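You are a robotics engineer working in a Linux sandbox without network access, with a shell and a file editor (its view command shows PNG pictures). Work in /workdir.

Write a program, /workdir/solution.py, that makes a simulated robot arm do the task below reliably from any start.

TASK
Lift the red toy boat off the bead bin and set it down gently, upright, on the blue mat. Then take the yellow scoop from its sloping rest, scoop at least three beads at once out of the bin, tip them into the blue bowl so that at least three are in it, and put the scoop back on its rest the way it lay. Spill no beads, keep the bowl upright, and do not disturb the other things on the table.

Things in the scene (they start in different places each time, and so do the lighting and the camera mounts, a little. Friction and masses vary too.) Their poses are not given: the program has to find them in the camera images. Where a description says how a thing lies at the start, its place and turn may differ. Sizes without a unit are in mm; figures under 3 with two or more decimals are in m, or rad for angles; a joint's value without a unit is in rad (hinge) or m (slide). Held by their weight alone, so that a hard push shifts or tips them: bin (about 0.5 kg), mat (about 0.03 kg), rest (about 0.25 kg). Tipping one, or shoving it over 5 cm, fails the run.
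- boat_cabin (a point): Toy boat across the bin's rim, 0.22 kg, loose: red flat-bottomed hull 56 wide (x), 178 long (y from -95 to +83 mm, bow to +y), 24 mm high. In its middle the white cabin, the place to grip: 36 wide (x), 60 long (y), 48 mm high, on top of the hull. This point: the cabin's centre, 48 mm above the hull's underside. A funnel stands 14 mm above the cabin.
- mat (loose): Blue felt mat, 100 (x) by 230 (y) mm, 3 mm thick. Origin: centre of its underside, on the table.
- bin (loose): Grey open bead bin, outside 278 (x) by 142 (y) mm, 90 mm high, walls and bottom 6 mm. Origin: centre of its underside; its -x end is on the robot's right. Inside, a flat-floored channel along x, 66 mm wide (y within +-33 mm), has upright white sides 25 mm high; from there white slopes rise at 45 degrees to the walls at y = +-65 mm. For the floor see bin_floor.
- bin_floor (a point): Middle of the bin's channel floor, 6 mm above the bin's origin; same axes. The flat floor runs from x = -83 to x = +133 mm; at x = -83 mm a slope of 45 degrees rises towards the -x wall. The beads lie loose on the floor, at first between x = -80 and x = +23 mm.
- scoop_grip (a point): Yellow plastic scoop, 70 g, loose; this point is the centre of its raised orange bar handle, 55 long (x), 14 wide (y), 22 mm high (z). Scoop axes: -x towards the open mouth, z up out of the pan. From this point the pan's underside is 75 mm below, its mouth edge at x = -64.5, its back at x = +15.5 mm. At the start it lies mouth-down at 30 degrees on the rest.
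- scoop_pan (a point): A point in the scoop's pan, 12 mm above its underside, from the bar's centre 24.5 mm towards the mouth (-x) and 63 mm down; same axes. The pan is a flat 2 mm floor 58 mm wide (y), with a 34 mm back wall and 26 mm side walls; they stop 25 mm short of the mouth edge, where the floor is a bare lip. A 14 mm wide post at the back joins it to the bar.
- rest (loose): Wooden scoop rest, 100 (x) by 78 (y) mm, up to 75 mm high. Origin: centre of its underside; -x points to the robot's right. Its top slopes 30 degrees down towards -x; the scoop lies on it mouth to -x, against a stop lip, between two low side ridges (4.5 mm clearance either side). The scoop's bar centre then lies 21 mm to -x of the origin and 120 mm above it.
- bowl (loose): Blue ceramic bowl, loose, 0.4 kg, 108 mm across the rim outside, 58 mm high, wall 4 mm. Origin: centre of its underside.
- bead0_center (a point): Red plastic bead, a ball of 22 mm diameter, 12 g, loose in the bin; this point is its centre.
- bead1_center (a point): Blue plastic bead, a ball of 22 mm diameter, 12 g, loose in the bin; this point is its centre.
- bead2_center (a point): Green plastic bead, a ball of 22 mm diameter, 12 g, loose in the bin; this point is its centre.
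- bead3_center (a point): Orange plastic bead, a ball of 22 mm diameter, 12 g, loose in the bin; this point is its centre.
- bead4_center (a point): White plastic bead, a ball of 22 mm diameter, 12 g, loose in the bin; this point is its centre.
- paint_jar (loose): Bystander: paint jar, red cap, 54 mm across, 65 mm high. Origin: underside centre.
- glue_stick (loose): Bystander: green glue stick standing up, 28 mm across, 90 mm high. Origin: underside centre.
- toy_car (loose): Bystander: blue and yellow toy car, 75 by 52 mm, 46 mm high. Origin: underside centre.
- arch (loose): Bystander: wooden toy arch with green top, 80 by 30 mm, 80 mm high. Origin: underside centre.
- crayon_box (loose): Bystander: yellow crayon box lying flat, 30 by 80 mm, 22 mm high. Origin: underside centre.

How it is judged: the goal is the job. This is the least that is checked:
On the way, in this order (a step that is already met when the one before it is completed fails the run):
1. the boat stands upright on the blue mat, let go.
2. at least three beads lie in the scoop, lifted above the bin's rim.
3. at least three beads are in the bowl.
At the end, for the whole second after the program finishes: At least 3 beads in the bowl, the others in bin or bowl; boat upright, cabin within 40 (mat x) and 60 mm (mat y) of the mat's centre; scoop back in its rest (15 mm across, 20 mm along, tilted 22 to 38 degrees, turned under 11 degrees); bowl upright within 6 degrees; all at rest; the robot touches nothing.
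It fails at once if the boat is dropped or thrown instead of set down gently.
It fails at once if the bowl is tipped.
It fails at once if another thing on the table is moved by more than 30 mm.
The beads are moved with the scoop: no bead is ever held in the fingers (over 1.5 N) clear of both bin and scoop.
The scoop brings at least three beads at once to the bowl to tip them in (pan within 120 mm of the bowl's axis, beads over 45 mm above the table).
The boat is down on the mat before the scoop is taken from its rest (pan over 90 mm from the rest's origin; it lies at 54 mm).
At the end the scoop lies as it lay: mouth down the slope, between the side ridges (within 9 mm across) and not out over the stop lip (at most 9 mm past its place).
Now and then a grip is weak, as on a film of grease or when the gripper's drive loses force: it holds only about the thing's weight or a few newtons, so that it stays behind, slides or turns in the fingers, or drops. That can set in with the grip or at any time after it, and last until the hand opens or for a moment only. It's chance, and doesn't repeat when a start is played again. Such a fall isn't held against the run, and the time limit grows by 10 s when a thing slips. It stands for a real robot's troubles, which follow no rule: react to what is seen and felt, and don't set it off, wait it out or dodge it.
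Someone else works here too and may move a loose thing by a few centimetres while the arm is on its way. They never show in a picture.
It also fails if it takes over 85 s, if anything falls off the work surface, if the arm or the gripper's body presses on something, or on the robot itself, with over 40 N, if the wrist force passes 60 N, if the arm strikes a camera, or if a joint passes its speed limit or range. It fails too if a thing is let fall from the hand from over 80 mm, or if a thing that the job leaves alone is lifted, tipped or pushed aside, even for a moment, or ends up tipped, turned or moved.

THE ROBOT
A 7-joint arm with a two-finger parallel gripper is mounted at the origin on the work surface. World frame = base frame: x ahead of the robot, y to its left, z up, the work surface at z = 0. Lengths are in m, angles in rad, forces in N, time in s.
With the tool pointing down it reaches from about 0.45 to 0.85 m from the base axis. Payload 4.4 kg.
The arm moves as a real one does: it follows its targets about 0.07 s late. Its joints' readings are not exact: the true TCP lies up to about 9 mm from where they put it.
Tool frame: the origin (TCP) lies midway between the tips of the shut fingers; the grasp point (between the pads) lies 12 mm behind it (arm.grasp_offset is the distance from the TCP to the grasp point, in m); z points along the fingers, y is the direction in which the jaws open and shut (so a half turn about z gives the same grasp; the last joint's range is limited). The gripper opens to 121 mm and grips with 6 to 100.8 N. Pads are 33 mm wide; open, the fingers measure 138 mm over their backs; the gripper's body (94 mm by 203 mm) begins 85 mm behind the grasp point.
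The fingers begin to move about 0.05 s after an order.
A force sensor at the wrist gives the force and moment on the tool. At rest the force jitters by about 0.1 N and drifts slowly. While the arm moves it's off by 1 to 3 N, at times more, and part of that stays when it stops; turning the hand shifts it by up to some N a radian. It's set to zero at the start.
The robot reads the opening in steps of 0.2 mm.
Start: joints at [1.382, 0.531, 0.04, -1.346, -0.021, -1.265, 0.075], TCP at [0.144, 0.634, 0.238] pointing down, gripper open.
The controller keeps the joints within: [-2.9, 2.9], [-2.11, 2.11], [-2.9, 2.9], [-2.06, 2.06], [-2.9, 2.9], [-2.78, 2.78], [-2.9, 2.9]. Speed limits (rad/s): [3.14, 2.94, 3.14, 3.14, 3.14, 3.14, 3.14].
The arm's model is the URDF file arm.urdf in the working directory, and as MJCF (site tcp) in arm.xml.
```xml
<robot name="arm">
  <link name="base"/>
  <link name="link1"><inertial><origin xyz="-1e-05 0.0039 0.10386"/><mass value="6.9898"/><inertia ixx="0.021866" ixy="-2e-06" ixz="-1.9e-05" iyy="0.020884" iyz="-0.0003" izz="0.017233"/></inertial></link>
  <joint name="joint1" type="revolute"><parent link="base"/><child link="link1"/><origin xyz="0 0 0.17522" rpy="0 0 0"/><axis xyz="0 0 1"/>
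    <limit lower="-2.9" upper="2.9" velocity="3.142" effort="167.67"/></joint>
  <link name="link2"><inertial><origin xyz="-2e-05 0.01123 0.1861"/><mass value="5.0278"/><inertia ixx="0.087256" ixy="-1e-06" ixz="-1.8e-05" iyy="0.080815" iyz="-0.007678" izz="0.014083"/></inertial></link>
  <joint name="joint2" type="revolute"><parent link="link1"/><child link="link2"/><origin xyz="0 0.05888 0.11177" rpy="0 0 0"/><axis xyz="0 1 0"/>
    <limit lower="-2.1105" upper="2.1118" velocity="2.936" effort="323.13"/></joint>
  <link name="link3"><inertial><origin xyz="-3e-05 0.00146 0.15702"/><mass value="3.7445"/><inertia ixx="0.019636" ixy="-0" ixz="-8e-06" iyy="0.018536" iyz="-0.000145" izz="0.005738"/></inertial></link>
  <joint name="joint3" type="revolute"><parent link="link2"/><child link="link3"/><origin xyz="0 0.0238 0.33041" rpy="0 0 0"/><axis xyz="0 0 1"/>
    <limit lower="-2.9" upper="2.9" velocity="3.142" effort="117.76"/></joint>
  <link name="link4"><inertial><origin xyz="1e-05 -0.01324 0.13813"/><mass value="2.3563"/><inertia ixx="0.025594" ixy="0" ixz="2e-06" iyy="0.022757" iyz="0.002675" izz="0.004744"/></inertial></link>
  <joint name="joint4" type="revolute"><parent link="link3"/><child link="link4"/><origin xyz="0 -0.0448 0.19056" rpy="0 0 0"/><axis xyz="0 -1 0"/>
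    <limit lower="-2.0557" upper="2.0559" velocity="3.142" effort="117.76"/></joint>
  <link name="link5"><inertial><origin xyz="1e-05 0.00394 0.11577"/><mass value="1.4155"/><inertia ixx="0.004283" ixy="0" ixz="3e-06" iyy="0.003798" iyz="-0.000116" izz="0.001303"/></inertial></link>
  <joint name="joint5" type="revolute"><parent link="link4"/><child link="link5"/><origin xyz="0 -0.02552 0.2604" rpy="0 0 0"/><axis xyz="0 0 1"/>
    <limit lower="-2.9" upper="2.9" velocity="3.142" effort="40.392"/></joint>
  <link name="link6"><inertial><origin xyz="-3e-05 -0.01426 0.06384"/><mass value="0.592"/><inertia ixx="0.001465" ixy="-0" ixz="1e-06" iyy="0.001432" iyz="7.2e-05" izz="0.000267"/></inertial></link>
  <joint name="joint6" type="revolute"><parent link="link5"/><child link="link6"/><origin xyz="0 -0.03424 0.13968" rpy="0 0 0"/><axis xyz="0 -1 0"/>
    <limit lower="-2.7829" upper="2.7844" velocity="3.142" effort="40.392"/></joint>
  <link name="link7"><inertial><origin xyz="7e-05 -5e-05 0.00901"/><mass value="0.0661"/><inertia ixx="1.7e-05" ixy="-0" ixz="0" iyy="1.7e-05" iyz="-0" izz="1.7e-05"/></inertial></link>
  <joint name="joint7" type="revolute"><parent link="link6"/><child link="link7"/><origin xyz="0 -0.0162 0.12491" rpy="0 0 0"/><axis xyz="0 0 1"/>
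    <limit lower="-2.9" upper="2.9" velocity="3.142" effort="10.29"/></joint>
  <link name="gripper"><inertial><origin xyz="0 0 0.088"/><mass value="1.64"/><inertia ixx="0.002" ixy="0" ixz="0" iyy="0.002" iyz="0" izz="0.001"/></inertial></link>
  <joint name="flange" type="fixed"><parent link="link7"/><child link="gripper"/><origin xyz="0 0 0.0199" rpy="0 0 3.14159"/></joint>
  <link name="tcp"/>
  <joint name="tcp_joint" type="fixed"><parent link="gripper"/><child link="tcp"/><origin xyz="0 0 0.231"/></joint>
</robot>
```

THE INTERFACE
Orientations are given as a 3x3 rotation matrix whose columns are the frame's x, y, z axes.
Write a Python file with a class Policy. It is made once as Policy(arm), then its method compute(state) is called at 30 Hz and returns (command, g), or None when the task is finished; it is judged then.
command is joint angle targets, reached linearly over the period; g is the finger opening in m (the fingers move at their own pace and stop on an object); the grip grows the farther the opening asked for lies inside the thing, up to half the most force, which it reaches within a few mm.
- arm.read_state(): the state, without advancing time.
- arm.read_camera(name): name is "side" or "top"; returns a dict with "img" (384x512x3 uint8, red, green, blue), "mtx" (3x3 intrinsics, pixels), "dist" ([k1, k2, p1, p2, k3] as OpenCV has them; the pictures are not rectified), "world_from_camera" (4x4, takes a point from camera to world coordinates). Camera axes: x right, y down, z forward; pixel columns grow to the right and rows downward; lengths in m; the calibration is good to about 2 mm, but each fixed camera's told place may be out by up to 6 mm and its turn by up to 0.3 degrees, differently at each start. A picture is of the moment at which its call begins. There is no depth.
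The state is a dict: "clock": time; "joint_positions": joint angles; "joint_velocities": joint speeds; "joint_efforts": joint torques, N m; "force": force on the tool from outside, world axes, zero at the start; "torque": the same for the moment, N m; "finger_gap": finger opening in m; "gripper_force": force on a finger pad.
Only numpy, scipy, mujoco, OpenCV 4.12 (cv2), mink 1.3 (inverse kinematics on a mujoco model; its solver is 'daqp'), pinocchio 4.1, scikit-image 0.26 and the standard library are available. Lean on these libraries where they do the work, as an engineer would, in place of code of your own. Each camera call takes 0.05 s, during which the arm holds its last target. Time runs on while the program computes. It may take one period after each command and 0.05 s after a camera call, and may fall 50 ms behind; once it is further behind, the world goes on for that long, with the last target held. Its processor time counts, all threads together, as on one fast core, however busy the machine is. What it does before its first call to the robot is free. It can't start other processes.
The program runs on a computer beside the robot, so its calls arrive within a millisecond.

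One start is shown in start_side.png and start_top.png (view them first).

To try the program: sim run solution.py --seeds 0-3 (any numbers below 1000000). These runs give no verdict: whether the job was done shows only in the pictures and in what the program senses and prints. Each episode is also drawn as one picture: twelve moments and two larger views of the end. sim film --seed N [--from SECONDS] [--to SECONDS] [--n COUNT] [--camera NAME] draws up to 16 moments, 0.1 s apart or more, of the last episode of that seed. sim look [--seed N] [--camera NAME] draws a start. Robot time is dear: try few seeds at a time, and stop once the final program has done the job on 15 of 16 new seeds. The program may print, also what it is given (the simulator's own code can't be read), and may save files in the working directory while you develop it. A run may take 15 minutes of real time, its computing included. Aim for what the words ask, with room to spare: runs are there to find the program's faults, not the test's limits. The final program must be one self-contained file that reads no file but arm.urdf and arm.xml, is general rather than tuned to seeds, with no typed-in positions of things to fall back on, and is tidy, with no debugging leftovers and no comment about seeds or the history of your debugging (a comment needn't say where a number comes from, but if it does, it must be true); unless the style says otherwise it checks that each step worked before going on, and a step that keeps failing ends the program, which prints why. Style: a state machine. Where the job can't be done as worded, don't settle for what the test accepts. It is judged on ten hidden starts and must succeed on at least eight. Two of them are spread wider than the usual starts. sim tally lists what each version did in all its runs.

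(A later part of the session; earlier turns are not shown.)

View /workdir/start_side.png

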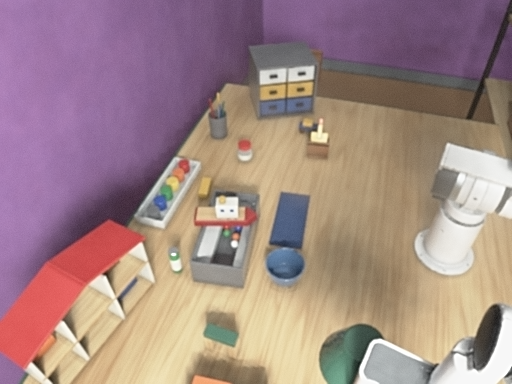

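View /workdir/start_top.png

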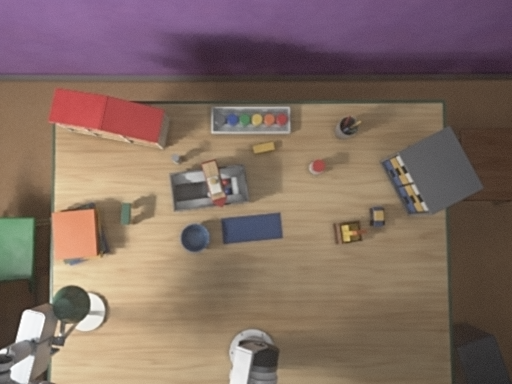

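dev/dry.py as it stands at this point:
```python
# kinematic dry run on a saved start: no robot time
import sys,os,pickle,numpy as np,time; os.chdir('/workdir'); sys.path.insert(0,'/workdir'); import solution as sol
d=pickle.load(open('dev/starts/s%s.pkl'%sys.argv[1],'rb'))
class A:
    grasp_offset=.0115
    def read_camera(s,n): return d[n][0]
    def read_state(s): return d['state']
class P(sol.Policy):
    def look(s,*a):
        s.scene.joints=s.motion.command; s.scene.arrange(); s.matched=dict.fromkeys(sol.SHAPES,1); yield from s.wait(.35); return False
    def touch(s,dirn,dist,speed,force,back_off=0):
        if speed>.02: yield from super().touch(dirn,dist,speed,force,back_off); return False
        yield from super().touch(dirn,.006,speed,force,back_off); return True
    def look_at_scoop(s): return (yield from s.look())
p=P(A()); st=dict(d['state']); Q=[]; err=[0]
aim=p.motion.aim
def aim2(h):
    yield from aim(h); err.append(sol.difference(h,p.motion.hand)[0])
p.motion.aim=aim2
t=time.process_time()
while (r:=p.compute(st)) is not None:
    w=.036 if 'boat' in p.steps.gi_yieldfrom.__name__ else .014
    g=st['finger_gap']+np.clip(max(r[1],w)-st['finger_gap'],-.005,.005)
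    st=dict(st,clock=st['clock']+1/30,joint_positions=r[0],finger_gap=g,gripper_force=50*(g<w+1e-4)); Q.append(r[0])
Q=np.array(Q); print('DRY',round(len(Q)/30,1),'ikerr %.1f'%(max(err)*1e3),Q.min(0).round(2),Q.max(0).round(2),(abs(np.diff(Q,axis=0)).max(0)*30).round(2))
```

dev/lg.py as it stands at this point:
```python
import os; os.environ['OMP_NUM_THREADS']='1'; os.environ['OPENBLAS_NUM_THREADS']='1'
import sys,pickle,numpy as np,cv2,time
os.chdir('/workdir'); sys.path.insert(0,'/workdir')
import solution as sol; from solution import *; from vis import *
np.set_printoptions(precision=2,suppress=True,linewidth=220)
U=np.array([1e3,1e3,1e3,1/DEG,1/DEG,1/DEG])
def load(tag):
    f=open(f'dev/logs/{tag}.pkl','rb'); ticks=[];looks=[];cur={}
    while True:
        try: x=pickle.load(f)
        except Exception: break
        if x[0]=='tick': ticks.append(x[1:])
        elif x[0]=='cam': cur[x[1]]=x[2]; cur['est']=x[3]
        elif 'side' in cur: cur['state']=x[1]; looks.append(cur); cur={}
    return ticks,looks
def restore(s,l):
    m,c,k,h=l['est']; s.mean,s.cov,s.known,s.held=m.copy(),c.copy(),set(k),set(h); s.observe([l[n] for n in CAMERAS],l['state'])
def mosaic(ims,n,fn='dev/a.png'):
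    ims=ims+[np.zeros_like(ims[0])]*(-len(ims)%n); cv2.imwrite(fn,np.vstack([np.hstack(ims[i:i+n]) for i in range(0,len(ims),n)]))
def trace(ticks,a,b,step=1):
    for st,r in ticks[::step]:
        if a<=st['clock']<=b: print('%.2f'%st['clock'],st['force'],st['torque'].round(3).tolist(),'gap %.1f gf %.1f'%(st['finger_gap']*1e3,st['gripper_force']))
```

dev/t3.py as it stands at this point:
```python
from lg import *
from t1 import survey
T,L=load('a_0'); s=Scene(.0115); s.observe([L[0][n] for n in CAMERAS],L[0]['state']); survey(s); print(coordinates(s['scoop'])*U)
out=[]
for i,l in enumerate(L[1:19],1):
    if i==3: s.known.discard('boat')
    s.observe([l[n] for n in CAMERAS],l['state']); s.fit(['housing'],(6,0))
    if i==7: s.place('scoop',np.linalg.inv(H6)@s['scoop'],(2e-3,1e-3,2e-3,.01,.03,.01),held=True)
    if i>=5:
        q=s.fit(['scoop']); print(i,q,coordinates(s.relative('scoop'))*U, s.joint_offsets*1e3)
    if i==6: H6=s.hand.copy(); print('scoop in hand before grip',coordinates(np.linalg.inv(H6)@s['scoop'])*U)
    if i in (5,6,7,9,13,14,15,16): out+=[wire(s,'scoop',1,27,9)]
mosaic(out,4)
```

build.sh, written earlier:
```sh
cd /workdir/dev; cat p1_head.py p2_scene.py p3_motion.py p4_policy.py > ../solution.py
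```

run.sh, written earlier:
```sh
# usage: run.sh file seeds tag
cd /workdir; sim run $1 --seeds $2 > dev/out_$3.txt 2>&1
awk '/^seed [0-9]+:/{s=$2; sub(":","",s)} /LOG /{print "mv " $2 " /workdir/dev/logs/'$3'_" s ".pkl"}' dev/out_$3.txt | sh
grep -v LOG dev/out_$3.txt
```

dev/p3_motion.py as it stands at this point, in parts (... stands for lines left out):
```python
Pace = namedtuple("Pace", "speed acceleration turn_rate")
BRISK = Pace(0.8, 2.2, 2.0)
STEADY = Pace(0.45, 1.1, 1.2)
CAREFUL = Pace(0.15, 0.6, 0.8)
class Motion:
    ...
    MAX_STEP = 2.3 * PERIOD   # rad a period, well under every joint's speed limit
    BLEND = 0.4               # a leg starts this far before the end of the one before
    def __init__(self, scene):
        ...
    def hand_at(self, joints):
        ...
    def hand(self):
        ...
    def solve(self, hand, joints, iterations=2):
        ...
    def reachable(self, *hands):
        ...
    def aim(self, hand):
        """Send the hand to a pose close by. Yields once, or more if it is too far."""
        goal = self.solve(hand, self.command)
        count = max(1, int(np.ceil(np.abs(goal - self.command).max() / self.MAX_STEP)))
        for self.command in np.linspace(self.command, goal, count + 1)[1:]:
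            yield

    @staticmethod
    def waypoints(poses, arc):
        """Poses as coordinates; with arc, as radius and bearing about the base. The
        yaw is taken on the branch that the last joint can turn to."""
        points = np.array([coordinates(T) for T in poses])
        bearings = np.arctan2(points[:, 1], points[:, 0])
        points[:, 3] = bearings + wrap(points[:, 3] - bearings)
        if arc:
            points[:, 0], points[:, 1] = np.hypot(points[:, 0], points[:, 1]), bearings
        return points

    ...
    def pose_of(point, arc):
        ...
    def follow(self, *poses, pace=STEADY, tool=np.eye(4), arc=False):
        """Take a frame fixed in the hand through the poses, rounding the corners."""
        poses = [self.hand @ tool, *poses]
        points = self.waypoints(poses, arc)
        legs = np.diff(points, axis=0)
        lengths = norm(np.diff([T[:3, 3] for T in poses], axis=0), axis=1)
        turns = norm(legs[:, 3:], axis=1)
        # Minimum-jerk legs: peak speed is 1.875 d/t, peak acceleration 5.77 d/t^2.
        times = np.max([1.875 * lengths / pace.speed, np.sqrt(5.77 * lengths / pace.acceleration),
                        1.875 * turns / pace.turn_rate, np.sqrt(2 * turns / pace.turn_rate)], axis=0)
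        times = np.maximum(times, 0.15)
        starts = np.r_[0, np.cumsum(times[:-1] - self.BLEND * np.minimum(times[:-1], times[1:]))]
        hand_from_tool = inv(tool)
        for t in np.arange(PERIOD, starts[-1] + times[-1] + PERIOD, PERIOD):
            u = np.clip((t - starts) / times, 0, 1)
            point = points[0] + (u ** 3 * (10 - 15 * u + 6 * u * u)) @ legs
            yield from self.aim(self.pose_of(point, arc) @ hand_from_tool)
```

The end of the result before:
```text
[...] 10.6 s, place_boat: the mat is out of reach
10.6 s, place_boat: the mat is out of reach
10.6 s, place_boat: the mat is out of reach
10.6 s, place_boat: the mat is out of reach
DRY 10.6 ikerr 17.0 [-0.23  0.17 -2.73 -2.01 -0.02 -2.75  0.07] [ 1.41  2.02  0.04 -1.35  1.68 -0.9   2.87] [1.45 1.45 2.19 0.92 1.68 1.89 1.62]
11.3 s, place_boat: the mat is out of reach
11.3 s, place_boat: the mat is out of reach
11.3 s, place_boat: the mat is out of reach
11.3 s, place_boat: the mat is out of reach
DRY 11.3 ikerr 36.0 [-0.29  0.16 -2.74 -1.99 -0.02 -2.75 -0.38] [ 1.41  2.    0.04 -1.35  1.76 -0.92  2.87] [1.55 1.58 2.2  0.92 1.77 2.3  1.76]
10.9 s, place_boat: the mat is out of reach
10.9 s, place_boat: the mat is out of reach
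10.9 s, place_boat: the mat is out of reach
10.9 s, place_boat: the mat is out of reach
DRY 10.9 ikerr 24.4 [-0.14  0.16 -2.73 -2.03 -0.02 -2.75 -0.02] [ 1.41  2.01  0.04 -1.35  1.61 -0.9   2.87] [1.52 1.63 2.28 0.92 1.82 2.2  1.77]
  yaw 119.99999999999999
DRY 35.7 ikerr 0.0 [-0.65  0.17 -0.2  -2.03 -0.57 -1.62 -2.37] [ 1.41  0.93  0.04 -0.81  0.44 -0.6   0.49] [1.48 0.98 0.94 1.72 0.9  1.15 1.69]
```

```bash
cd /workdir/dev; python - <<'E'
s=open('p3_motion.py').read()
s=s.replace("def waypoints(poses, arc):","def waypoints(poses, arc, tool_yaw=0.0):")
s=s.replace("points[:, 3] = bearings + wrap(points[:, 3] - bearings)","points[:, 3] = bearings + tool_yaw + wrap(points[:, 3] - bearings - tool_yaw)")
s=s.replace("points = self.waypoints(poses, arc)","points = self.waypoints(poses, arc, coordinates(tool)[3])")
open('p3_motion.py','w').write(s)
E
sh build.sh; for i in 1 3 6 8 9 10; do python dry.py $i | grep 'DRY\|yaw\| s, '; done; sh run.sh dev/rec.py 0-3 b
```

```text
  yaw 135.0
DRY 34.6 ikerr 0.0 [-0.64  0.16 -0.41 -2.03 -0.69 -1.33 -2.35] [ 1.41  0.72  0.04 -1.35  0.42 -0.62  0.08] [1.63 0.98 1.23 1.03 0.92 0.85 1.96]
  yaw 90.0
DRY 35.9 ikerr 0.0 [-0.78  0.16 -0.15 -2.03 -0.79 -1.69 -2.6 ] [ 1.41  0.87  0.04 -1.01  0.36 -0.6   0.08] [1.66 0.98 0.57 0.92 0.95 0.83 2.06]
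  yaw 90.0
DRY 33.4 ikerr 0.0 [-0.5   0.17 -0.55 -2.03 -0.64 -1.5  -2.18] [ 1.41  0.83  0.04 -1.29  0.53 -0.64  0.32] [1.41 0.98 1.19 1.03 1.24 0.84 2.01]
  yaw 90.0
DRY 33.9 ikerr 0.0 [-0.66  0.17 -0.47 -2.03 -0.61 -1.44 -2.31] [ 1.41  0.74  0.04 -1.31  0.46 -0.62  0.29] [1.5  0.98 1.21 1.47 1.2  1.02 2.27]
  yaw 180.0
DRY 44.3 ikerr 27.9 [-0.97  0.16 -0.51 -2.03 -0.83 -2.66 -2.09] [ 1.41  1.56  0.07  0.44  0.88 -0.6   2.73] [1.55 1.01 1.   2.29 1.05 1.28 2.15]
  yaw 90.0
DRY 34.5 ikerr 0.0 [-0.61  0.16 -0.5  -2.03 -0.65 -1.47 -2.45] [ 1.41  0.75  0.04 -1.25  0.48 -0.63  0.08] [1.52 0.98 1.21 1.55 1.14 1.12 1.84]
seed 0: ran (38.58 s, 2.02 s of it while the program computed)
  peaks (forces smoothed over 0.04 s; joint_speed as a share of its limit): {'wrist_N': 12.43, 'joint_speed': 0.71}
  printed:
    0.0 survey
    2.72 take_boat
        reloc boat 0.54 0.54 [0.002 0.035] False
        reloc bin 0.6 0.62 [0.004 0.   ] False
      look 3.0 0.85 {'boat': (0.82, [627.2, 0.3, 90.2, 87.1, 0.1, 0.0]), 'bin': (0.9, [628.8, -17.5, -0.3, 81.8, 0.0, 0.1])}
        reloc boat 0.48 0.48 [0. 0.] False
      look 4.1 0.91 {'boat': (0.86, [626.8, -0.1, 90.2, 86.9, 0.1, -0.0])}
      before grip [ 0.9  0.   0.6 -0.1 -0.2  0. ]
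      gripped 0.035816 50.337899923324585 [ 0.5 -0.8 -0. ]
        reloc held boat 0.52 0.54 [0.002 0.052]
      look 5.5 0.91 {'boat': (0.8, [0.8, -0.1, -42.5, 89.9, -0.1, -0.6])}
    5.66 place_boat
        reloc mat 0.63 0.63 [0.002 0.   ] False
        reloc held boat 0.52 0.5 [0.007 0.06 ]
      look 7.7 0.89 {'mat': (0.97, [440.2, 118.2, 0.3, -5.7, -0.0, 0.1]), 'boat': (0.9, [0.0, 0.4, -42.5, 89.9, -0.3, 0.2])}
      touch 9.32 5.3 [-0.2  3.3  9.2]
      down boat True 1.3689376185007274
    9.99 check_boat
        reloc boat 0.55 0.55 [0. 0.] False
        reloc mat 0.71 0.71 [0. 0.] False
      look 11.4 0.95 {'boat': (0.87, [440.4, 111.9, 4.8, 174.4, 0.0, -0.1]), 'mat': (0.98, [440.3, 119.5, 0.3, -5.7, -0.0, 0.2])}
    11.62 take_scoop
        reloc scoop 0.56 0.56 [0.002 0.   ] False
      look 11.8 0.96 {'scoop': (0.82, [579.7, 369.4, 119.6, 82.7, -30.1, -0.2])}
          bead bin [-63. -12.  17.] [0.48 0.01] 0.0
          bead bin [-30. -18.  17.] [-0.24  0.22] 0.09
          bead bin [-30.  18.  17.] [0.27 0.15] 0.2
          bead bin [ 6. 18. 17.] [0.01 0.01] 0.71
          bead bin [-63.  21.  17.] [-0.08 -0.26] -0.23
      bin beads 5 1.0
        reloc scoop 0.54 0.55 [0.   0.07] False
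      look 12.8 0.9 {'scoop': (0.82, [579.7, 369.6, 119.5, 83.1, -30.1, -0.2])}
      before grip [-0.3 -1.   0.5  0.2  0.1 -0.1]
      gripped 0.013794 50.39231479167938 [-0.6  0.9  0.2]
        reloc held scoop 0.51 0.51 [0.005 0.052]
      look 14.2 0.96 {'scoop': (0.79, [12.6, 0.0, 5.1, -0.0, -14.1, -0.2])}
    14.42 enter_bin
        reloc bin 0.57 0.57 [0.004 0.   ] False
        reloc held scoop 0.52 0.56 [0.006 0.037]
      look 15.8 0.94 {'bin': (0.9, [629.5, -17.9, -0.4, 81.7, 0.0, 0.1]), 'scoop': (0.84, [12.0, 0.2, 4.9, -0.1, -14.3, 0.0])}
        reloc bin 0.59 0.61 [0.004 0.   ] False
        reloc held scoop 0.52 0.56 [0.014 0.133]
      look 16.8 0.91 {'bin': (0.92, [629.7, -18.2, -0.4, 81.7, 0.0, 0.1]), 'scoop': (0.85, [12.3, 0.3, 4.6, -0.1, -14.2, 0.2])}
      no touch
      touch 19.13 6.7 [-0.3 -0.   2.4]
      entry End(turn=0.0, distance=0.083, run=1.0) 0.05700000000000001 False True 1.5333557471960135
    19.17 sweep
      touch 21.9 9.6 [-0.   1.4  0.7]
      end at -87.13335554062948 -84.53335574719601
    24.77 check_load
        reloc bowl 0.75 0.75 [0.002 0.   ] False
        reloc held scoop 0.07 0.19 [0.009 0.965]
      look 24.9 0.82 {'bowl': (0.87, [448.2, -291.0, -0.5, -2.6, -0.0, -0.0]), 'scoop': (0.74, [11.3, 0.9, 12.6, -1.1, 29.9, 1.3])}
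          bead scoop [  2.  15. -62.] [-0.06 -0.5 ] -0.3
          bead scoop [  2. -15. -62.] [ 0.35 -0.06] -0.45
          bead scoop [-22.   3. -62.] [0.03 0.06] 0.41
          bead scoop [-49.  -3. -62.] [0.03 0.14] 0.15
      load 3 1.0
    25.12 pour
      pour options [(np.float64(0.01), 90), (np.float64(0.01), 75), (np.float64(0.02), 60), (np.float64(0.02), 105)]
      yaw 90.0
        reloc bowl 0.43 0.43 [0.004 0.   ] False
        reloc held scoop 0.03 0.31 [0.008 0.906]
      look 26.9 0.84 {'bowl': (0.77, [448.3, -290.2, -0.6, -2.9, -0.0, 0.0]), 'scoop': (0.89, [10.4, 0.4, 5.0, -0.2, -16.3, 0.5])}
        reloc bowl 0.47 0.47 [0.   0.07] False
        reloc held scoop 0.4 0.45 [0.01  0.151]
      look 28.9 0.93 {'bowl': (0.83, [448.0, -287.8, -0.6, -2.7, -0.0, -0.0]), 'scoop': (0.82, [12.2, 0.5, 6.1, -0.0, -15.4, 0.3])}
    31.79 return_scoop
        reloc rest 0.63 0.63 [0.002 0.   ] False
        reloc bowl 0.71 0.72 [0.006 0.   ] False
        reloc held scoop 0.54 0.53 [0.003 0.046]
      look 33.8 0.96 {'rest': (0.79, [584.0, 388.4, -0.4, 82.6, -0.1, -0.2]), 'bowl': (0.86, [448.0, -290.5, -0.7, -3.0, -0.0, -0.0]), 'scoop': (0.81, [13.5, 0.5, 6.0, -0.3, -14.8, 0.2])}
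          bead bowl [-30.   0.  16.] [0.33 0.19] -0.05
          bead bowl [-19.  19.  16.] [0.06 0.09] 0.77
          bead bowl [ 26. -15.  16.] [-0.08 -0.05] -0.15
      bowl 2
          bead bin [-60. -12.  17.] [ 0. -0.] 0.14
      bin beads 0 1.0
        reloc rest 0.55 0.55 [0.003 0.   ] False
        reloc held scoop 0.51 0.52 [0.005 0.049]
      look 34.7 0.94 {'rest': (0.73, [584.1, 388.6, -0.4, 82.8, -0.1, -0.2]), 'scoop': (0.81, [13.7, 0.6, 5.8, -0.2, -14.2, 0.2])}
      touch 36.28 6.3 [-0.2 -1.6  6.1]
      down scoop True 0.36666669300586263
    36.95 final_check
        reloc scoop 0.59 0.59 [0.   0.07] False
      look 37.1 0.95 {'scoop': (0.84, [582.0, 368.4, 121.5, 82.8, -30.1, -0.3])}
      final [ 1.7 -0.9  1.2 -0.   0.  -0.1]
seed 1: ran (39.6 s, 1.87 s of it while the program computed)
  peaks (forces smoothed over 0.04 s; joint_speed as a share of its limit): {'wrist_N': 6.14, 'joint_speed': 0.62}
  printed:
    0.0 survey
    2.59 take_boat
        reloc boat 0.45 0.46 [0.003 0.07 ] False
        reloc bin 0.57 0.57 [0.004 0.   ] False
      look 2.9 0.63 {'boat': (0.86, [617.1, 50.2, 90.1, 95.1, -0.2, -0.0]), 'bin': (0.84, [613.7, 62.9, -0.0, 97.5, -0.1, -0.0])}
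        reloc boat 0.36 0.36 [0.002 0.07 ] False
      look 4.0 0.59 {'boat': (0.8, [616.9, 50.1, 90.2, 95.0, -0.2, -0.0])}
      before grip [ 0.   0.1  0.2 -0.  -0.   0. ]
      gripped 0.035816 50.2014684677124 [-1.  -0.3  0.4]
        reloc held boat 0.4 0.41 [0.005 0.052]
      look 5.3 0.6 {'boat': (0.85, [-0.1, -0.0, -44.5, 90.0, -0.2, -0.3])}
    5.48 place_boat
        reloc mat 0.73 0.73 [0. 0.] False
        reloc held boat 0.39 0.41 [0.036 0.055]
      look 7.5 0.89 {'mat': (0.96, [437.1, -39.0, -0.0, 0.3, 0.0, 0.1]), 'boat': (0.81, [2.3, 0.3, -46.4, 90.0, -0.1, 0.8])}
      touch 9.22 7.3 [0.4 1.3 2.9]
      down boat True -0.6303800499311606
    9.89 check_boat
        reloc boat 0.51 0.51 [0.002 0.   ] False
        reloc mat 0.79 0.79 [0. 0.] False
      look 11.3 0.82 {'boat': (0.89, [436.1, -43.1, 2.4, -179.9, -0.0, -0.1]), 'mat': (0.96, [437.6, -39.4, -0.1, 0.4, 0.0, 0.1])}
    11.51 take_scoop
        reloc scoop 0.62 0.62 [0. 0.] False
      look 11.6 0.79 {'scoop': (0.77, [464.1, -282.0, 119.7, 91.2, -30.1, 0.1])}
          bead bin [-60. -15.  17.] [0.42 0.02] -0.08
          bead bin [-27.  18.  17.] [0.34 0.2 ] 0.61
          bead bin [ 3.  0. 17.] [-0.01  0.04] 0.79
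          bead bin [-33. -15.  17.] [-0.25  0.22] 0.2
          bead bin [-66.  18.  17.] [-0.12 -0.3 ] 0.1
      bin beads 5 1.0
        reloc scoop 0.61 0.6 [0. 0.] False
      look 12.6 0.94 {'scoop': (0.78, [463.8, -282.7, 119.6, 90.6, -30.1, 0.1])}
      before grip [-0.8 -0.2  0.4 -0.4 -0.  -0.1]
      gripped 0.013794 50.21549999713898 [-0.1  1.2  1. ]
        reloc held scoop 0.55 0.58 [0.01  0.122]
      look 14.1 0.81 {'scoop': (0.82, [11.5, 0.2, 3.9, -0.0, -15.4, 0.2])}
    14.3 enter_bin
        reloc bin 0.6 0.6 [0.002 0.   ] False
        reloc held scoop 0.42 0.47 [0.008 0.007]
      look 15.9 0.88 {'bin': (0.86, [613.7, 59.0, 0.3, 97.7, -0.1, -0.1]), 'scoop': (0.78, [10.0, 0.6, 3.5, -0.1, -15.6, 0.3])}
        reloc bin 0.57 0.56 [0.003 0.   ] False
        reloc held scoop 0.46 0.52 [0.014 0.095]
      look 16.9 0.82 {'bin': (0.77, [614.1, 59.0, 0.3, 97.8, -0.1, -0.1]), 'scoop': (0.8, [9.8, 0.8, 3.4, -0.2, -15.5, 0.2])}
      no touch
      touch 19.42 9.0 [ 0.4 -0.4  3.7]
      entry End(turn=0.0, distance=0.083, run=1.0) 0.05700000000000001 False True -0.7998655295687745
    19.45 sweep
      touch 22.45 13.2 [-0.5  2.1  0.9]
      end at -88.40013441939753 -82.20013447043122
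    25.32 check_load
        reloc bowl 0.69 0.69 [0.003 0.   ] False
        reloc held scoop 0.15 0.23 [0.024 0.394]
      look 25.4 0.79 {'bowl': (0.77, [460.0, 363.3, -0.3, 3.0, -0.0, 0.1]), 'scoop': (0.8, [14.1, 1.0, -25.7, 0.5, -37.0, 1.3])}
          bead scoop [-31.   9. -62.] [-0.01 -0.75] -0.21
          bead scoop [-13.   3. -62.] [ 0.47 -0.3 ] -0.18
          bead scoop [-52.  15. -62.] [-0.01 -0.  ] 0.46
          bead scoop [  2.  15. -62.] [ 0.14 -0.13] 0.11
          bead scoop [-22. -15. -62.] [-0.13 -0.12] -0.33
      load 5 0.7559808612440191
    25.66 pour
      pour options [(np.float64(0.02), 135), (np.float64(0.03), 30), (np.float64(0.03), 150), (np.float64(0.04), 165)]
      yaw 135.0
        reloc bowl 0.65 0.65 [0.002 0.   ] False
        reloc held scoop 0.09 0.32 [0.047 0.314]
      look 27.8 0.82 {'bowl': (0.87, [459.8, 363.3, -0.3, 2.8, -0.0, 0.1]), 'scoop': (0.86, [8.8, 0.3, 6.9, -0.3, -17.9, -0.1])}
        reloc bowl 0.72 0.71 [0.003 0.   ] False
        reloc held scoop 0.22 0.18 [0.03  0.155]
      look 29.6 0.84 {'bowl': (0.91, [460.5, 364.2, -0.3, 2.9, -0.0, 0.1]), 'scoop': (0.85, [9.8, 0.5, 5.1, -0.2, -17.0, 0.1])}
    32.49 return_scoop
        reloc rest 0.42 0.43 [0.004 0.07 ] False
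        reloc bowl 0.74 0.74 [0.002 0.07 ] False
        reloc held scoop 0.55 0.57 [0.002 0.035]
      look 34.6 0.84 {'rest': (0.82, [465.5, -259.6, -0.2, 89.6, -0.1, 0.0]), 'bowl': (0.84, [460.7, 364.0, -0.4, 2.9, -0.1, 0.1]), 'scoop': (0.81, [10.8, 0.9, 4.4, -0.0, -16.5, 0.4])}
          bead bowl [-17.  17.  16.] [0.7  0.08] 0.22
          bead bowl [-20.  -5.  16.] [0.37 0.22] 0.48
          bead bowl [ 17. -17.  16.] [-0.27  0.19] 0.06
          bead bowl [ 2.  2. 16.] [-0.13 -0.3 ] 0.24
          bead bowl [ 8. 29. 16.] [0.03 0.1 ] 0.73
      bowl 5
          bead bin [108.   0.  17.] [ 0. -0.] 0.17
      bin beads 0 1.0
        reloc rest 0.36 0.37 [0.002 0.07 ] False
        reloc held scoop 0.58 0.61 [0.011 0.097]
      look 35.5 0.82 {'rest': (0.83, [464.0, -261.2, -0.2, 89.6, -0.1, 0.0]), 'scoop': (0.88, [11.3, 0.8, 4.0, -0.1, -15.8, 0.6])}
      touch 37.3 9.0 [ 0.6 -1.   4.2]
      down scoop True -2.299999109393519
    37.97 final_check
        reloc scoop 0.6 0.6 [0. 0.] False
      look 38.1 0.81 {'scoop': (0.82, [465.1, -280.3, 118.8, 91.8, -30.2, 0.1])}
      final [ 1.4 -1.1 -1.8  1.9 -0.   1.1]
seed 2: ran (39.08 s, 2.02 s of it while the program computed)
  peaks (forces smoothed over 0.04 s; joint_speed as a share of its limit): {'wrist_N': 6.01, 'joint_speed': 0.55}; upsets: ['mat was moved 19 mm at 3.8 s']
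  printed:
    0.0 survey
    2.71 take_boat
        reloc boat 0.52 0.52 [0.002 0.   ] False
        reloc bin 0.53 0.53 [0.004 0.   ] False
      look 3.0 0.87 {'boat': (0.77, [625.5, 16.3, 90.1, 71.8, 0.1, -0.0]), 'bin': (0.82, [625.9, 11.9, -0.2, 82.8, 0.1, 0.1])}
        reloc boat 0.48 0.48 [0. 0.] False
      look 4.1 0.88 {'boat': (0.78, [624.6, 17.2, 90.1, 71.4, 0.1, -0.1])}
      before grip [-0.8  1.7  0.6 -0.4 -0.1  0.1]
      gripped 0.035816 50.03883479163051 [ 0.1 -0.3 -0.6]
        reloc held boat 0.54 0.55 [0.004 0.052]
      look 5.4 0.92 {'boat': (0.81, [-2.5, -0.1, -42.3, 90.0, -0.2, -0.8])}
    5.6 place_boat
        reloc mat 0.15 0.58 [0.019 0.   ] True
        reloc held boat 0.41 0.45 [0.02  0.066]
      look 8.0 0.77 {'mat': (0.97, [485.0, 9.1, 0.2, -3.9, -0.0, 0.1]), 'boat': (0.9, [-1.9, 0.3, -43.5, 90.0, -0.3, 0.5])}
    8.2 s, place_boat: the mat has been moved
    8.19 place_boat
        reloc mat 0.6 0.6 [0.002 0.   ] False
        reloc held boat 0.51 0.52 [0.007 0.063]
      look 9.5 0.77 {'mat': (0.95, [485.8, 8.4, 0.2, -3.6, -0.1, 0.2]), 'boat': (0.88, [-2.5, 0.6, -44.3, 90.1, -0.6, 1.7])}
      touch 10.97 5.0 [0.2 0.5 1.4]
      down boat True 1.7000033748520629
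    11.64 check_boat
        reloc boat 0.43 0.43 [0.003 0.   ] False
        reloc mat 0.76 0.76 [0. 0.] False
      look 13.1 0.97 {'boat': (0.83, [484.6, 1.8, 5.0, 175.7, 0.1, -0.2]), 'mat': (0.95, [485.0, 8.4, 0.2, -4.1, -0.1, 0.2])}
    13.3 take_scoop
        reloc scoop 0.41 0.41 [0.002 0.   ] False
      look 13.4 0.94 {'scoop': (0.75, [492.2, 321.1, 119.8, 93.5, -30.0, 0.1])}
          bead bin [-57. -18.  17.] [0.42 0.  ] 0.25
          bead bin [-27.  15.  17.] [0.31 0.22] 0.53
          bead bin [-66.  12.  17.] [-0.12 -0.34] 0.06
          bead bin [-27. -18.  17.] [-0.25  0.21] 0.09
          bead bin [ 9. 12. 17.] [0.   0.01] 0.67
      bin beads 5 1.0
        reloc scoop 0.41 0.41 [0. 0.] False
      look 14.4 0.89 {'scoop': (0.8, [492.2, 321.1, 119.7, 93.8, -30.0, -0.1])}
      before grip [-0.1 -0.3 -0.1 -0.1 -0.  -0.1]
      gripped 0.013794 50.34777045249939 [-0.4  0.9 -0.6]
        reloc held scoop 0.4 0.47 [0.032 0.297]
      look 15.9 0.93 {'scoop': (0.79, [12.1, 0.3, 3.7, 0.1, -14.7, 0.2])}
    16.11 enter_bin
        reloc bin 0.49 0.53 [0.007 0.035] False
        reloc held scoop 0.31 0.37 [0.009 0.047]
      look 17.4 0.88 {'bin': (0.81, [625.7, 11.6, -0.2, 83.3, 0.1, 0.1]), 'scoop': (0.81, [12.1, 0.3, 4.4, 0.1, -14.9, 0.2])}
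        reloc bin 0.56 0.56 [0.004 0.07 ] False
        reloc held scoop 0.35 0.38 [0.01  0.053]
      look 18.4 0.88 {'bin': (0.83, [625.7, 11.5, -0.2, 83.2, 0.1, 0.1]), 'scoop': (0.83, [12.0, 0.3, 3.8, 0.1, -15.1, 0.2])}
      no touch
      touch 20.77 7.0 [-0.5 -0.5  6.3]
      entry End(turn=0.0, distance=0.083, run=1.0) 0.05700000000000001 False True 1.2001184112363783
    20.8 sweep
      touch 23.53 9.6 [0.4 1.  0.6]
      end at -86.8001181928245 -84.20011841123639
    26.4 check_load
        reloc bowl 0.73 0.74 [0.004 0.07 ] False
        reloc held scoop 0.04 0.07 [0.006 0.526]
      look 26.5 0.65 {'bowl': (0.8, [610.8, -222.3, -0.2, 5.7, 0.0, 0.0]), 'scoop': (0.74, [12.5, 0.4, 5.2, 0.0, -14.5, 0.3])}
          bead scoop [-16.  15. -62.] [-0.13 -0.57] -0.49
          bead scoop [ -1. -12. -62.] [ 0.19 -0.14] -0.23
          bead scoop [  2.  12. -62.] [-0.05 -0.19] 0.35
          bead scoop [-19.  -9. -62.] [-0.01  0.05] 0.41
          bead scoop [-37. -15. -62.] [-0.01 -0.03] 0.22
      load 4 0.937799043062201
    26.77 pour
      pour options [(np.float64(0.03), 30), (np.float64(0.04), 15), (np.float64(0.05), 0), (np.float64(0.06), 150)]
      yaw 29.999999999999996
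        reloc bowl 0.72 0.75 [0.002 0.07 ] False
        reloc held scoop 0.33 0.34 [0.004 0.009]
      look 28.4 0.87 {'bowl': (0.72, [609.9, -222.9, -0.2, 4.7, 0.0, 0.0]), 'scoop': (0.81, [12.2, 0.4, 4.9, -0.1, -16.1, 0.3])}
        reloc bowl 0.62 0.64 [0.002 0.07 ] False
        reloc held scoop 0.35 0.4 [0.005 0.035]
      look 29.6 0.84 {'bowl': (0.74, [609.8, -222.9, -0.3, 4.3, 0.0, 0.0]), 'scoop': (0.77, [11.5, 0.4, 5.1, -0.1, -15.9, 0.4])}
    32.34 return_scoop
        reloc rest 0.55 0.55 [0.004 0.07 ] False
        reloc bowl 0.74 0.74 [0.004 0.07 ] False
        reloc held scoop 0.39 0.45 [0.033 0.334]
      look 34.1 0.96 {'rest': (0.67, [490.1, 337.2, -0.2, 93.1, -0.1, -0.2]), 'bowl': (0.86, [607.4, -223.7, -0.3, 3.7, 0.0, 0.0]), 'scoop': (0.74, [12.4, 0.5, 3.7, -0.1, -14.7, 0.5])}
          bead bowl [23. -6. 16.] [0.51 0.08] 0.19
          bead bowl [17. 17. 16.] [0.09 0.09] 0.74
          bead bowl [ 0. 30. 16.] [-0.06 -0.23] -0.11
          bead bowl [-18.  11.  16.] [-0.05 -0.01] 0.24
      bowl 3
          bead bin [-36. -21.  17.] [0.31 0.22] 0.23
          bead bin [ -6. -21.  17.] [-0.25  0.21] 0.0
          bead bin [-54. -21.  17.] [0.08 0.03] -0.43
      bin beads 2 1.0
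        reloc rest 0.52 0.51 [0.004 0.07 ] False
        reloc held scoop 0.4 0.47 [0.033 0.301]
      look 35.0 0.95 {'rest': (0.76, [490.9, 336.8, -0.2, 93.3, -0.1, -0.2]), 'scoop': (0.77, [12.4, 0.6, 3.3, 0.0, -14.4, 0.5])}
      touch 36.78 8.7 [-0.2  0.9  1.2]
      down scoop True -1.9666630557245712
    37.45 final_check
        reloc scoop 0.4 0.4 [0. 0.] False
      look 37.6 0.93 {'scoop': (0.76, [491.3, 320.7, 119.3, 93.9, -30.0, -0.3])}
      final [ 4.2  0.1 -2.9  0.4  0.1  0.2]
seed 3: ran (39.08 s, 1.78 s of it while the program computed)
  peaks (forces smoothed over 0.04 s; joint_speed as a share of its limit): {'wrist_N': 7.98, 'joint_speed': 0.64}; upsets: ['mat was moved 25 mm at 2.3 s']
  printed:
    0.0 survey
    3.02 take_boat
        reloc boat 0.53 0.53 [0.003 0.   ] False
        reloc bin 0.56 0.55 [0.003 0.   ] False
      look 3.3 0.85 {'boat': (0.81, [659.2, -157.2, 90.5, 83.3, 0.1, -0.0]), 'bin': (0.89, [656.2, -130.6, -0.4, 91.0, 0.0, 0.0])}
        reloc boat 0.44 0.44 [0. 0.] False
      look 4.4 0.85 {'boat': (0.84, [659.3, -157.9, 90.5, 83.3, 0.1, -0.0])}
      before grip [ 0.9 -0.3 -0.1  0.  -0.1 -0. ]
      gripped 0.035816 50.37060499191284 [-0.3 -0.4 -0.7]
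        reloc held boat 0.48 0.53 [0.006 0.052]
      look 5.7 0.84 {'boat': (0.85, [-1.4, -0.1, -42.4, 89.8, -0.0, 0.7])}
    5.91 place_boat
        reloc mat 0.24 0.65 [0.022 0.   ] True
        reloc held boat 0.42 0.42 [0.023 0.043]
      look 8.1 0.89 {'mat': (0.94, [453.3, -0.7, 0.0, 0.0, -0.0, 0.1]), 'boat': (0.88, [-0.9, 0.1, -42.3, 89.8, 0.2, 0.6])}
    8.3 s, place_boat: the mat has been moved
    8.35 place_boat
        reloc mat 0.55 0.55 [0.003 0.   ] False
        reloc held boat 0.48 0.49 [0.016 0.044]
      look 9.6 0.88 {'mat': (0.95, [453.4, -1.3, 0.0, 0.2, -0.0, 0.2]), 'boat': (0.84, [-0.9, 0.3, -42.6, 89.8, -0.2, 1.1])}
      touch 11.03 3.7 [0.3 1.7 4.2]
      down boat True 3.035466433926694
    11.69 check_boat
        reloc boat 0.52 0.52 [0. 0.] False
        reloc mat 0.69 0.69 [0. 0.] False
      look 13.2 0.79 {'boat': (0.94, [453.3, -6.7, 6.0, -179.4, 0.0, -0.1]), 'mat': (0.97, [452.4, -1.1, 0.2, 0.1, -0.0, 0.2])}
    13.45 take_scoop
        reloc scoop 0.55 0.55 [0. 0.] False
      look 13.6 0.79 {'scoop': (0.87, [391.2, -346.1, 119.9, 99.5, -30.1, 0.1])}
          bead bin [-60. -18.  17.] [0.51 0.02] 0.13
          bead bin [-33. -18.  17.] [-0.3   0.25] 0.13
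          bead bin [-33.  18.  17.] [0.29 0.18] 0.13
          bead bin [72.  0. 17.] [-0.01  0.04] 0.7
          bead bin [-63.  18.  17.] [-0.1  -0.25] -0.1
      bin beads 5 1.0
        reloc scoop 0.53 0.53 [0. 0.] False
      look 14.6 0.84 {'scoop': (0.85, [391.5, -346.3, 119.8, 99.2, -30.1, 0.1])}
      before grip [ 0.  -0.4 -0.1 -0.3 -0.  -0.1]
      gripped 0.013794 50.30529320240021 [-0.8  0.8 -0.3]
        reloc held scoop 0.44 0.46 [0.003 0.105]
      look 16.0 0.87 {'scoop': (0.83, [12.3, -0.0, 5.3, -0.1, -15.3, 0.1])}
    16.23 enter_bin
        reloc bin 0.53 0.56 [0.007 0.07 ] False
        reloc held scoop 0.25 0.27 [0.009 0.109]
      look 17.7 0.71 {'bin': (0.86, [656.3, -131.9, -0.6, 91.4, 0.1, 0.0]), 'scoop': (0.82, [11.9, 0.1, 4.9, -0.1, -15.3, 0.0])}
        reloc bin 0.57 0.57 [0.002 0.   ] False
        reloc held scoop 0.29 0.29 [0.008 0.111]
      look 18.7 0.79 {'bin': (0.92, [656.4, -132.3, -0.7, 91.4, 0.1, 0.0]), 'scoop': (0.87, [12.2, 0.2, 4.8, -0.0, -15.0, -0.0])}
      no touch
      touch 20.88 5.3 [0.2 0.  4.1]
      entry End(turn=0.0, distance=0.083, run=1.0) 0.02499999999999998 False True 2.8667080750203464
    20.92 sweep
      touch 22.85 4.8 [-0.3  2.7  1.6]
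      end at -83.66670817779904 -85.86670807502036
    25.72 check_load
        reloc bowl 0.77 0.77 [0.002 0.07 ] False
        reloc held scoop 0.04 0.16 [0.041 0.994]
      look 25.9 0.78 {'bowl': (0.78, [468.0, 370.2, -0.4, 7.1, -0.0, 0.0]), 'scoop': (0.51, [-23.1, 0.3, 5.0, 0.4, -72.4, 0.4])}
          bead scoop [-31.  15. -62.] [0.23 0.04] 0.24
          bead scoop [-52.   6. -62.] [-0.23 -0.  ] 0.02
          bead scoop [ -4.  12. -62.] [-0.03 -0.2 ] -0.03
          bead scoop [-52.   3. -62.] [-0.01  0.01] 0.11
      load 3 0.19617224880382775
    26.07 pour
      pour options [(np.float64(0.0), 90), (np.float64(0.01), 75), (np.float64(0.01), 105), (np.float64(0.02), 120)]
      yaw 105.0
        reloc bowl 0.57 0.58 [0.002 0.07 ] False
        reloc held scoop 0.05 0.24 [0.052 1.107]
      look 28.8 0.64 {'bowl': (0.76, [469.3, 367.5, -0.7, 7.9, -0.0, 0.0]), 'scoop': (0.74, [33.5, -0.0, -4.1, -0.3, -9.3, 0.3])}
        reloc bowl 0.44 0.45 [0.002 0.07 ] False
        reloc held scoop 0.13 0.26 [0.049 0.554]
      look 32.0 0.87 {'bowl': (0.88, [469.9, 367.7, -0.5, 8.1, -0.0, 0.0]), 'scoop': (0.68, [-16.0, -0.2, -9.8, -0.1, -41.7, 0.1])}
    35.23 return_scoop
        reloc rest 0.45 0.45 [0.004 0.   ] False
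        reloc bowl 0.7 0.7 [0.002 0.07 ] False
        reloc held scoop 0.44 0.47 [0.022 0.466]
      look 37.5 0.96 {'rest': (0.84, [389.3, -328.3, 0.0, 99.8, -0.0, 0.1]), 'bowl': (0.77, [468.4, 366.7, -0.7, 8.0, -0.0, 0.1]), 'scoop': (0.67, [-13.4, 0.1, -12.9, -0.3, -40.1, 0.1])}
          bead bowl [21. 21. 16.] [0.64 0.14] 0.24
          bead bowl [-13.  -7.  16.] [-0.35  0.32] 0.64
          bead bowl [27.  0. 16.] [0.34 0.21] 0.72
          bead bowl [ 10. -18.  16.] [-0.15 -0.3 ] 0.04
          bead bowl [-26.  15.  16.] [-0.13 -0.05] -0.11
      bowl 4
          bead bin [72. -3. 17.] [-0.01  0.05] 0.69
          bead bin [18.  6. 17.] [-0.   -0.01] 0.16
      bin beads 1 1.0
    37.8 s, return_scoop: the scoop has turned in the fingers
    37.75 regrip_scoop
seed 0 drawn, picture: /workdir/pics/film_18_0.png
seed 1 drawn, picture: /workdir/pics/film_18_1.png
seed 2 drawn, picture: /workdir/pics/film_18_2.png
seed 3 drawn, picture: /workdir/pics/film_18_3.png
4 run
```

```bash
cd /workdir/dev; cat > t3.py <<'E'
from lg import *
out=[]
for tag in ('b_0','b_1','b_2','b_3'):
    T,L=load(tag); s=Scene(.0115); restore(s,L[0])
    k=[i for i,l in enumerate(L) if l['state']['clock']>24][0]; rel=pose(*L[k]['est'][0][s.slot['scoop']])
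    for i in (k,k+1,k+2):
        restore(s,L[i]); s.mean[s.slot['scoop']]=coordinates(rel); s.fit(['housing'])
        out+=[overlay(s,'scoop',1,28,6,['scoop']),overlay(s,'scoop',0,24,7,['mat'])]
    if tag=='b_2': trace(T,22.8,25.6,2)
mosaic(out,6)
E
python t3.py; cd ..; sim film --seed 2 --from 21.5 --to 26 --n 16 --camera top
```

View /workdir/dev/a.png

```text
22.83 [-0.23  0.42 -1.13] [0.223, -0.036, 0.009] gap 13.8 gf 50.3
22.90 [-0.1   0.11 -0.96] [0.195, -0.043, -0.003] gap 13.8 gf 50.3
22.97 [-0.03  0.23 -1.  ] [0.242, -0.064, 0.023] gap 13.8 gf 50.3
23.03 [ 0.36  0.45 -0.79] [0.28, -0.126, 0.016] gap 13.8 gf 50.3
23.10 [ 0.44  0.53 -0.78] [0.268, -0.154, 0.032] gap 13.8 gf 50.3
23.17 [ 0.44  0.14 -0.8 ] [0.246, -0.153, 0.016] gap 13.8 gf 50.3
23.23 [ 0.54  0.47 -0.83] [0.255, -0.136, 0.007] gap 13.8 gf 50.3
23.30 [ 0.38  0.53 -0.8 ] [0.264, -0.124, 0.013] gap 13.8 gf 50.3
23.37 [ 0.31  0.74 -0.48] [0.262, -0.12, 0.025] gap 13.8 gf 50.3
23.43 [ 0.38  0.46 -0.9 ] [0.266, -0.114, 0.016] gap 13.8 gf 50.3
23.50 [ 0.05  0.36 -0.56] [0.256, -0.114, 0.029] gap 13.8 gf 50.3
23.57 [0.14 2.6  0.45] [1.003, -0.028, -0.023] gap 13.8 gf 50.3
23.63 [-0.08  1.89 -0.09] [0.692, -0.027, -0.009] gap 13.8 gf 50.3
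23.70 [ 0.02  2.15 -0.15] [0.688, -0.026, -0.011] gap 13.8 gf 50.3
23.77 [0.77 3.25 0.02] [0.952, -0.203, 0.004] gap 13.8 gf 50.3
23.83 [ 0.65  3.01 -0.27] [0.958, -0.18, 0.002] gap 13.8 gf 50.3
23.90 [0.01 3.02 0.  ] [0.94, -0.114, 0.0] gap 13.8 gf 50.3
23.97 [-0.27  1.96 -0.48] [0.828, -0.095, -0.008] gap 13.8 gf 50.3
24.03 [ 0.11  1.82 -0.06] [0.785, -0.09, 0.0] gap 13.8 gf 50.3
24.10 [0.33 1.03 0.01] [0.59, -0.095, -0.001] gap 13.8 gf 50.3
24.17 [0.53 3.14 0.82] [1.046, -0.112, 0.004] gap 13.8 gf 50.3
24.23 [-0.03  1.06  0.94] [0.757, 0.016, -0.017] gap 13.8 gf 50.3
24.30 [-0.02  0.5  -0.01] [0.554, -0.029, -0.008] gap 13.8 gf 50.3
24.37 [-0.13  0.05 -0.38] [0.472, -0.063, -0.006] gap 13.8 gf 50.3
24.43 [-0.06 -0.45 -0.73] [0.371, -0.07, 0.001] gap 13.8 gf 50.3
24.50 [-0.02 -0.87 -0.38] [0.434, -0.056, -0.008] gap 13.8 gf 50.3
24.57 [ 0.54 -0.49 -0.52] [0.546, -0.104, 0.024] gap 13.8 gf 50.3
24.63 [-0.08 -0.08 -1.11] [0.616, -0.069, -0.005] gap 13.8 gf 50.3
24.70 [-0.25 -0.34 -1.51] [0.704, -0.077, -0.0] gap 13.8 gf 50.3
24.77 [ 0.14  0.62 -1.37] [0.795, -0.11, 0.004] gap 13.8 gf 50.3
24.83 [ 0.08  1.14 -1.12] [0.888, -0.119, -0.006] gap 13.8 gf 50.3
24.90 [ 0.16  1.08 -1.14] [0.951, -0.104, -0.018] gap 13.8 gf 50.3
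24.97 [ 0.07  1.29 -1.22] [0.992, -0.121, -0.009] gap 13.8 gf 50.3
25.03 [ 0.    0.87 -1.14] [1.023, -0.132, -0.002] gap 13.8 gf 50.3
25.10 [ 0.17  0.45 -1.08] [1.005, -0.12, -0.011] gap 13.8 gf 50.3
25.17 [ 0.15  0.15 -0.95] [0.96, -0.11, -0.013] gap 13.8 gf 50.3
25.23 [ 0.13  0.21 -0.91] [0.945, -0.123, 0.008] gap 13.8 gf 50.3
25.30 [ 0.03  0.13 -1.18] [0.931, -0.125, -0.001] gap 13.8 gf 50.3
25.37 [-0.03  0.07 -0.98] [0.933, -0.113, 0.001] gap 13.8 gf 50.3
25.43 [-0.15 -0.07 -1.12] [0.938, -0.112, 0.0] gap 13.8 gf 50.3
25.50 [-0.37 -0.82 -1.98] [0.95, -0.13, 0.012] gap 13.8 gf 50.3
25.57 [-0.39 -2.08 -1.68] [0.836, -0.091, -0.006] gap 13.8 gf 50.3
picture: /workdir/pics/part_1_2.png
```

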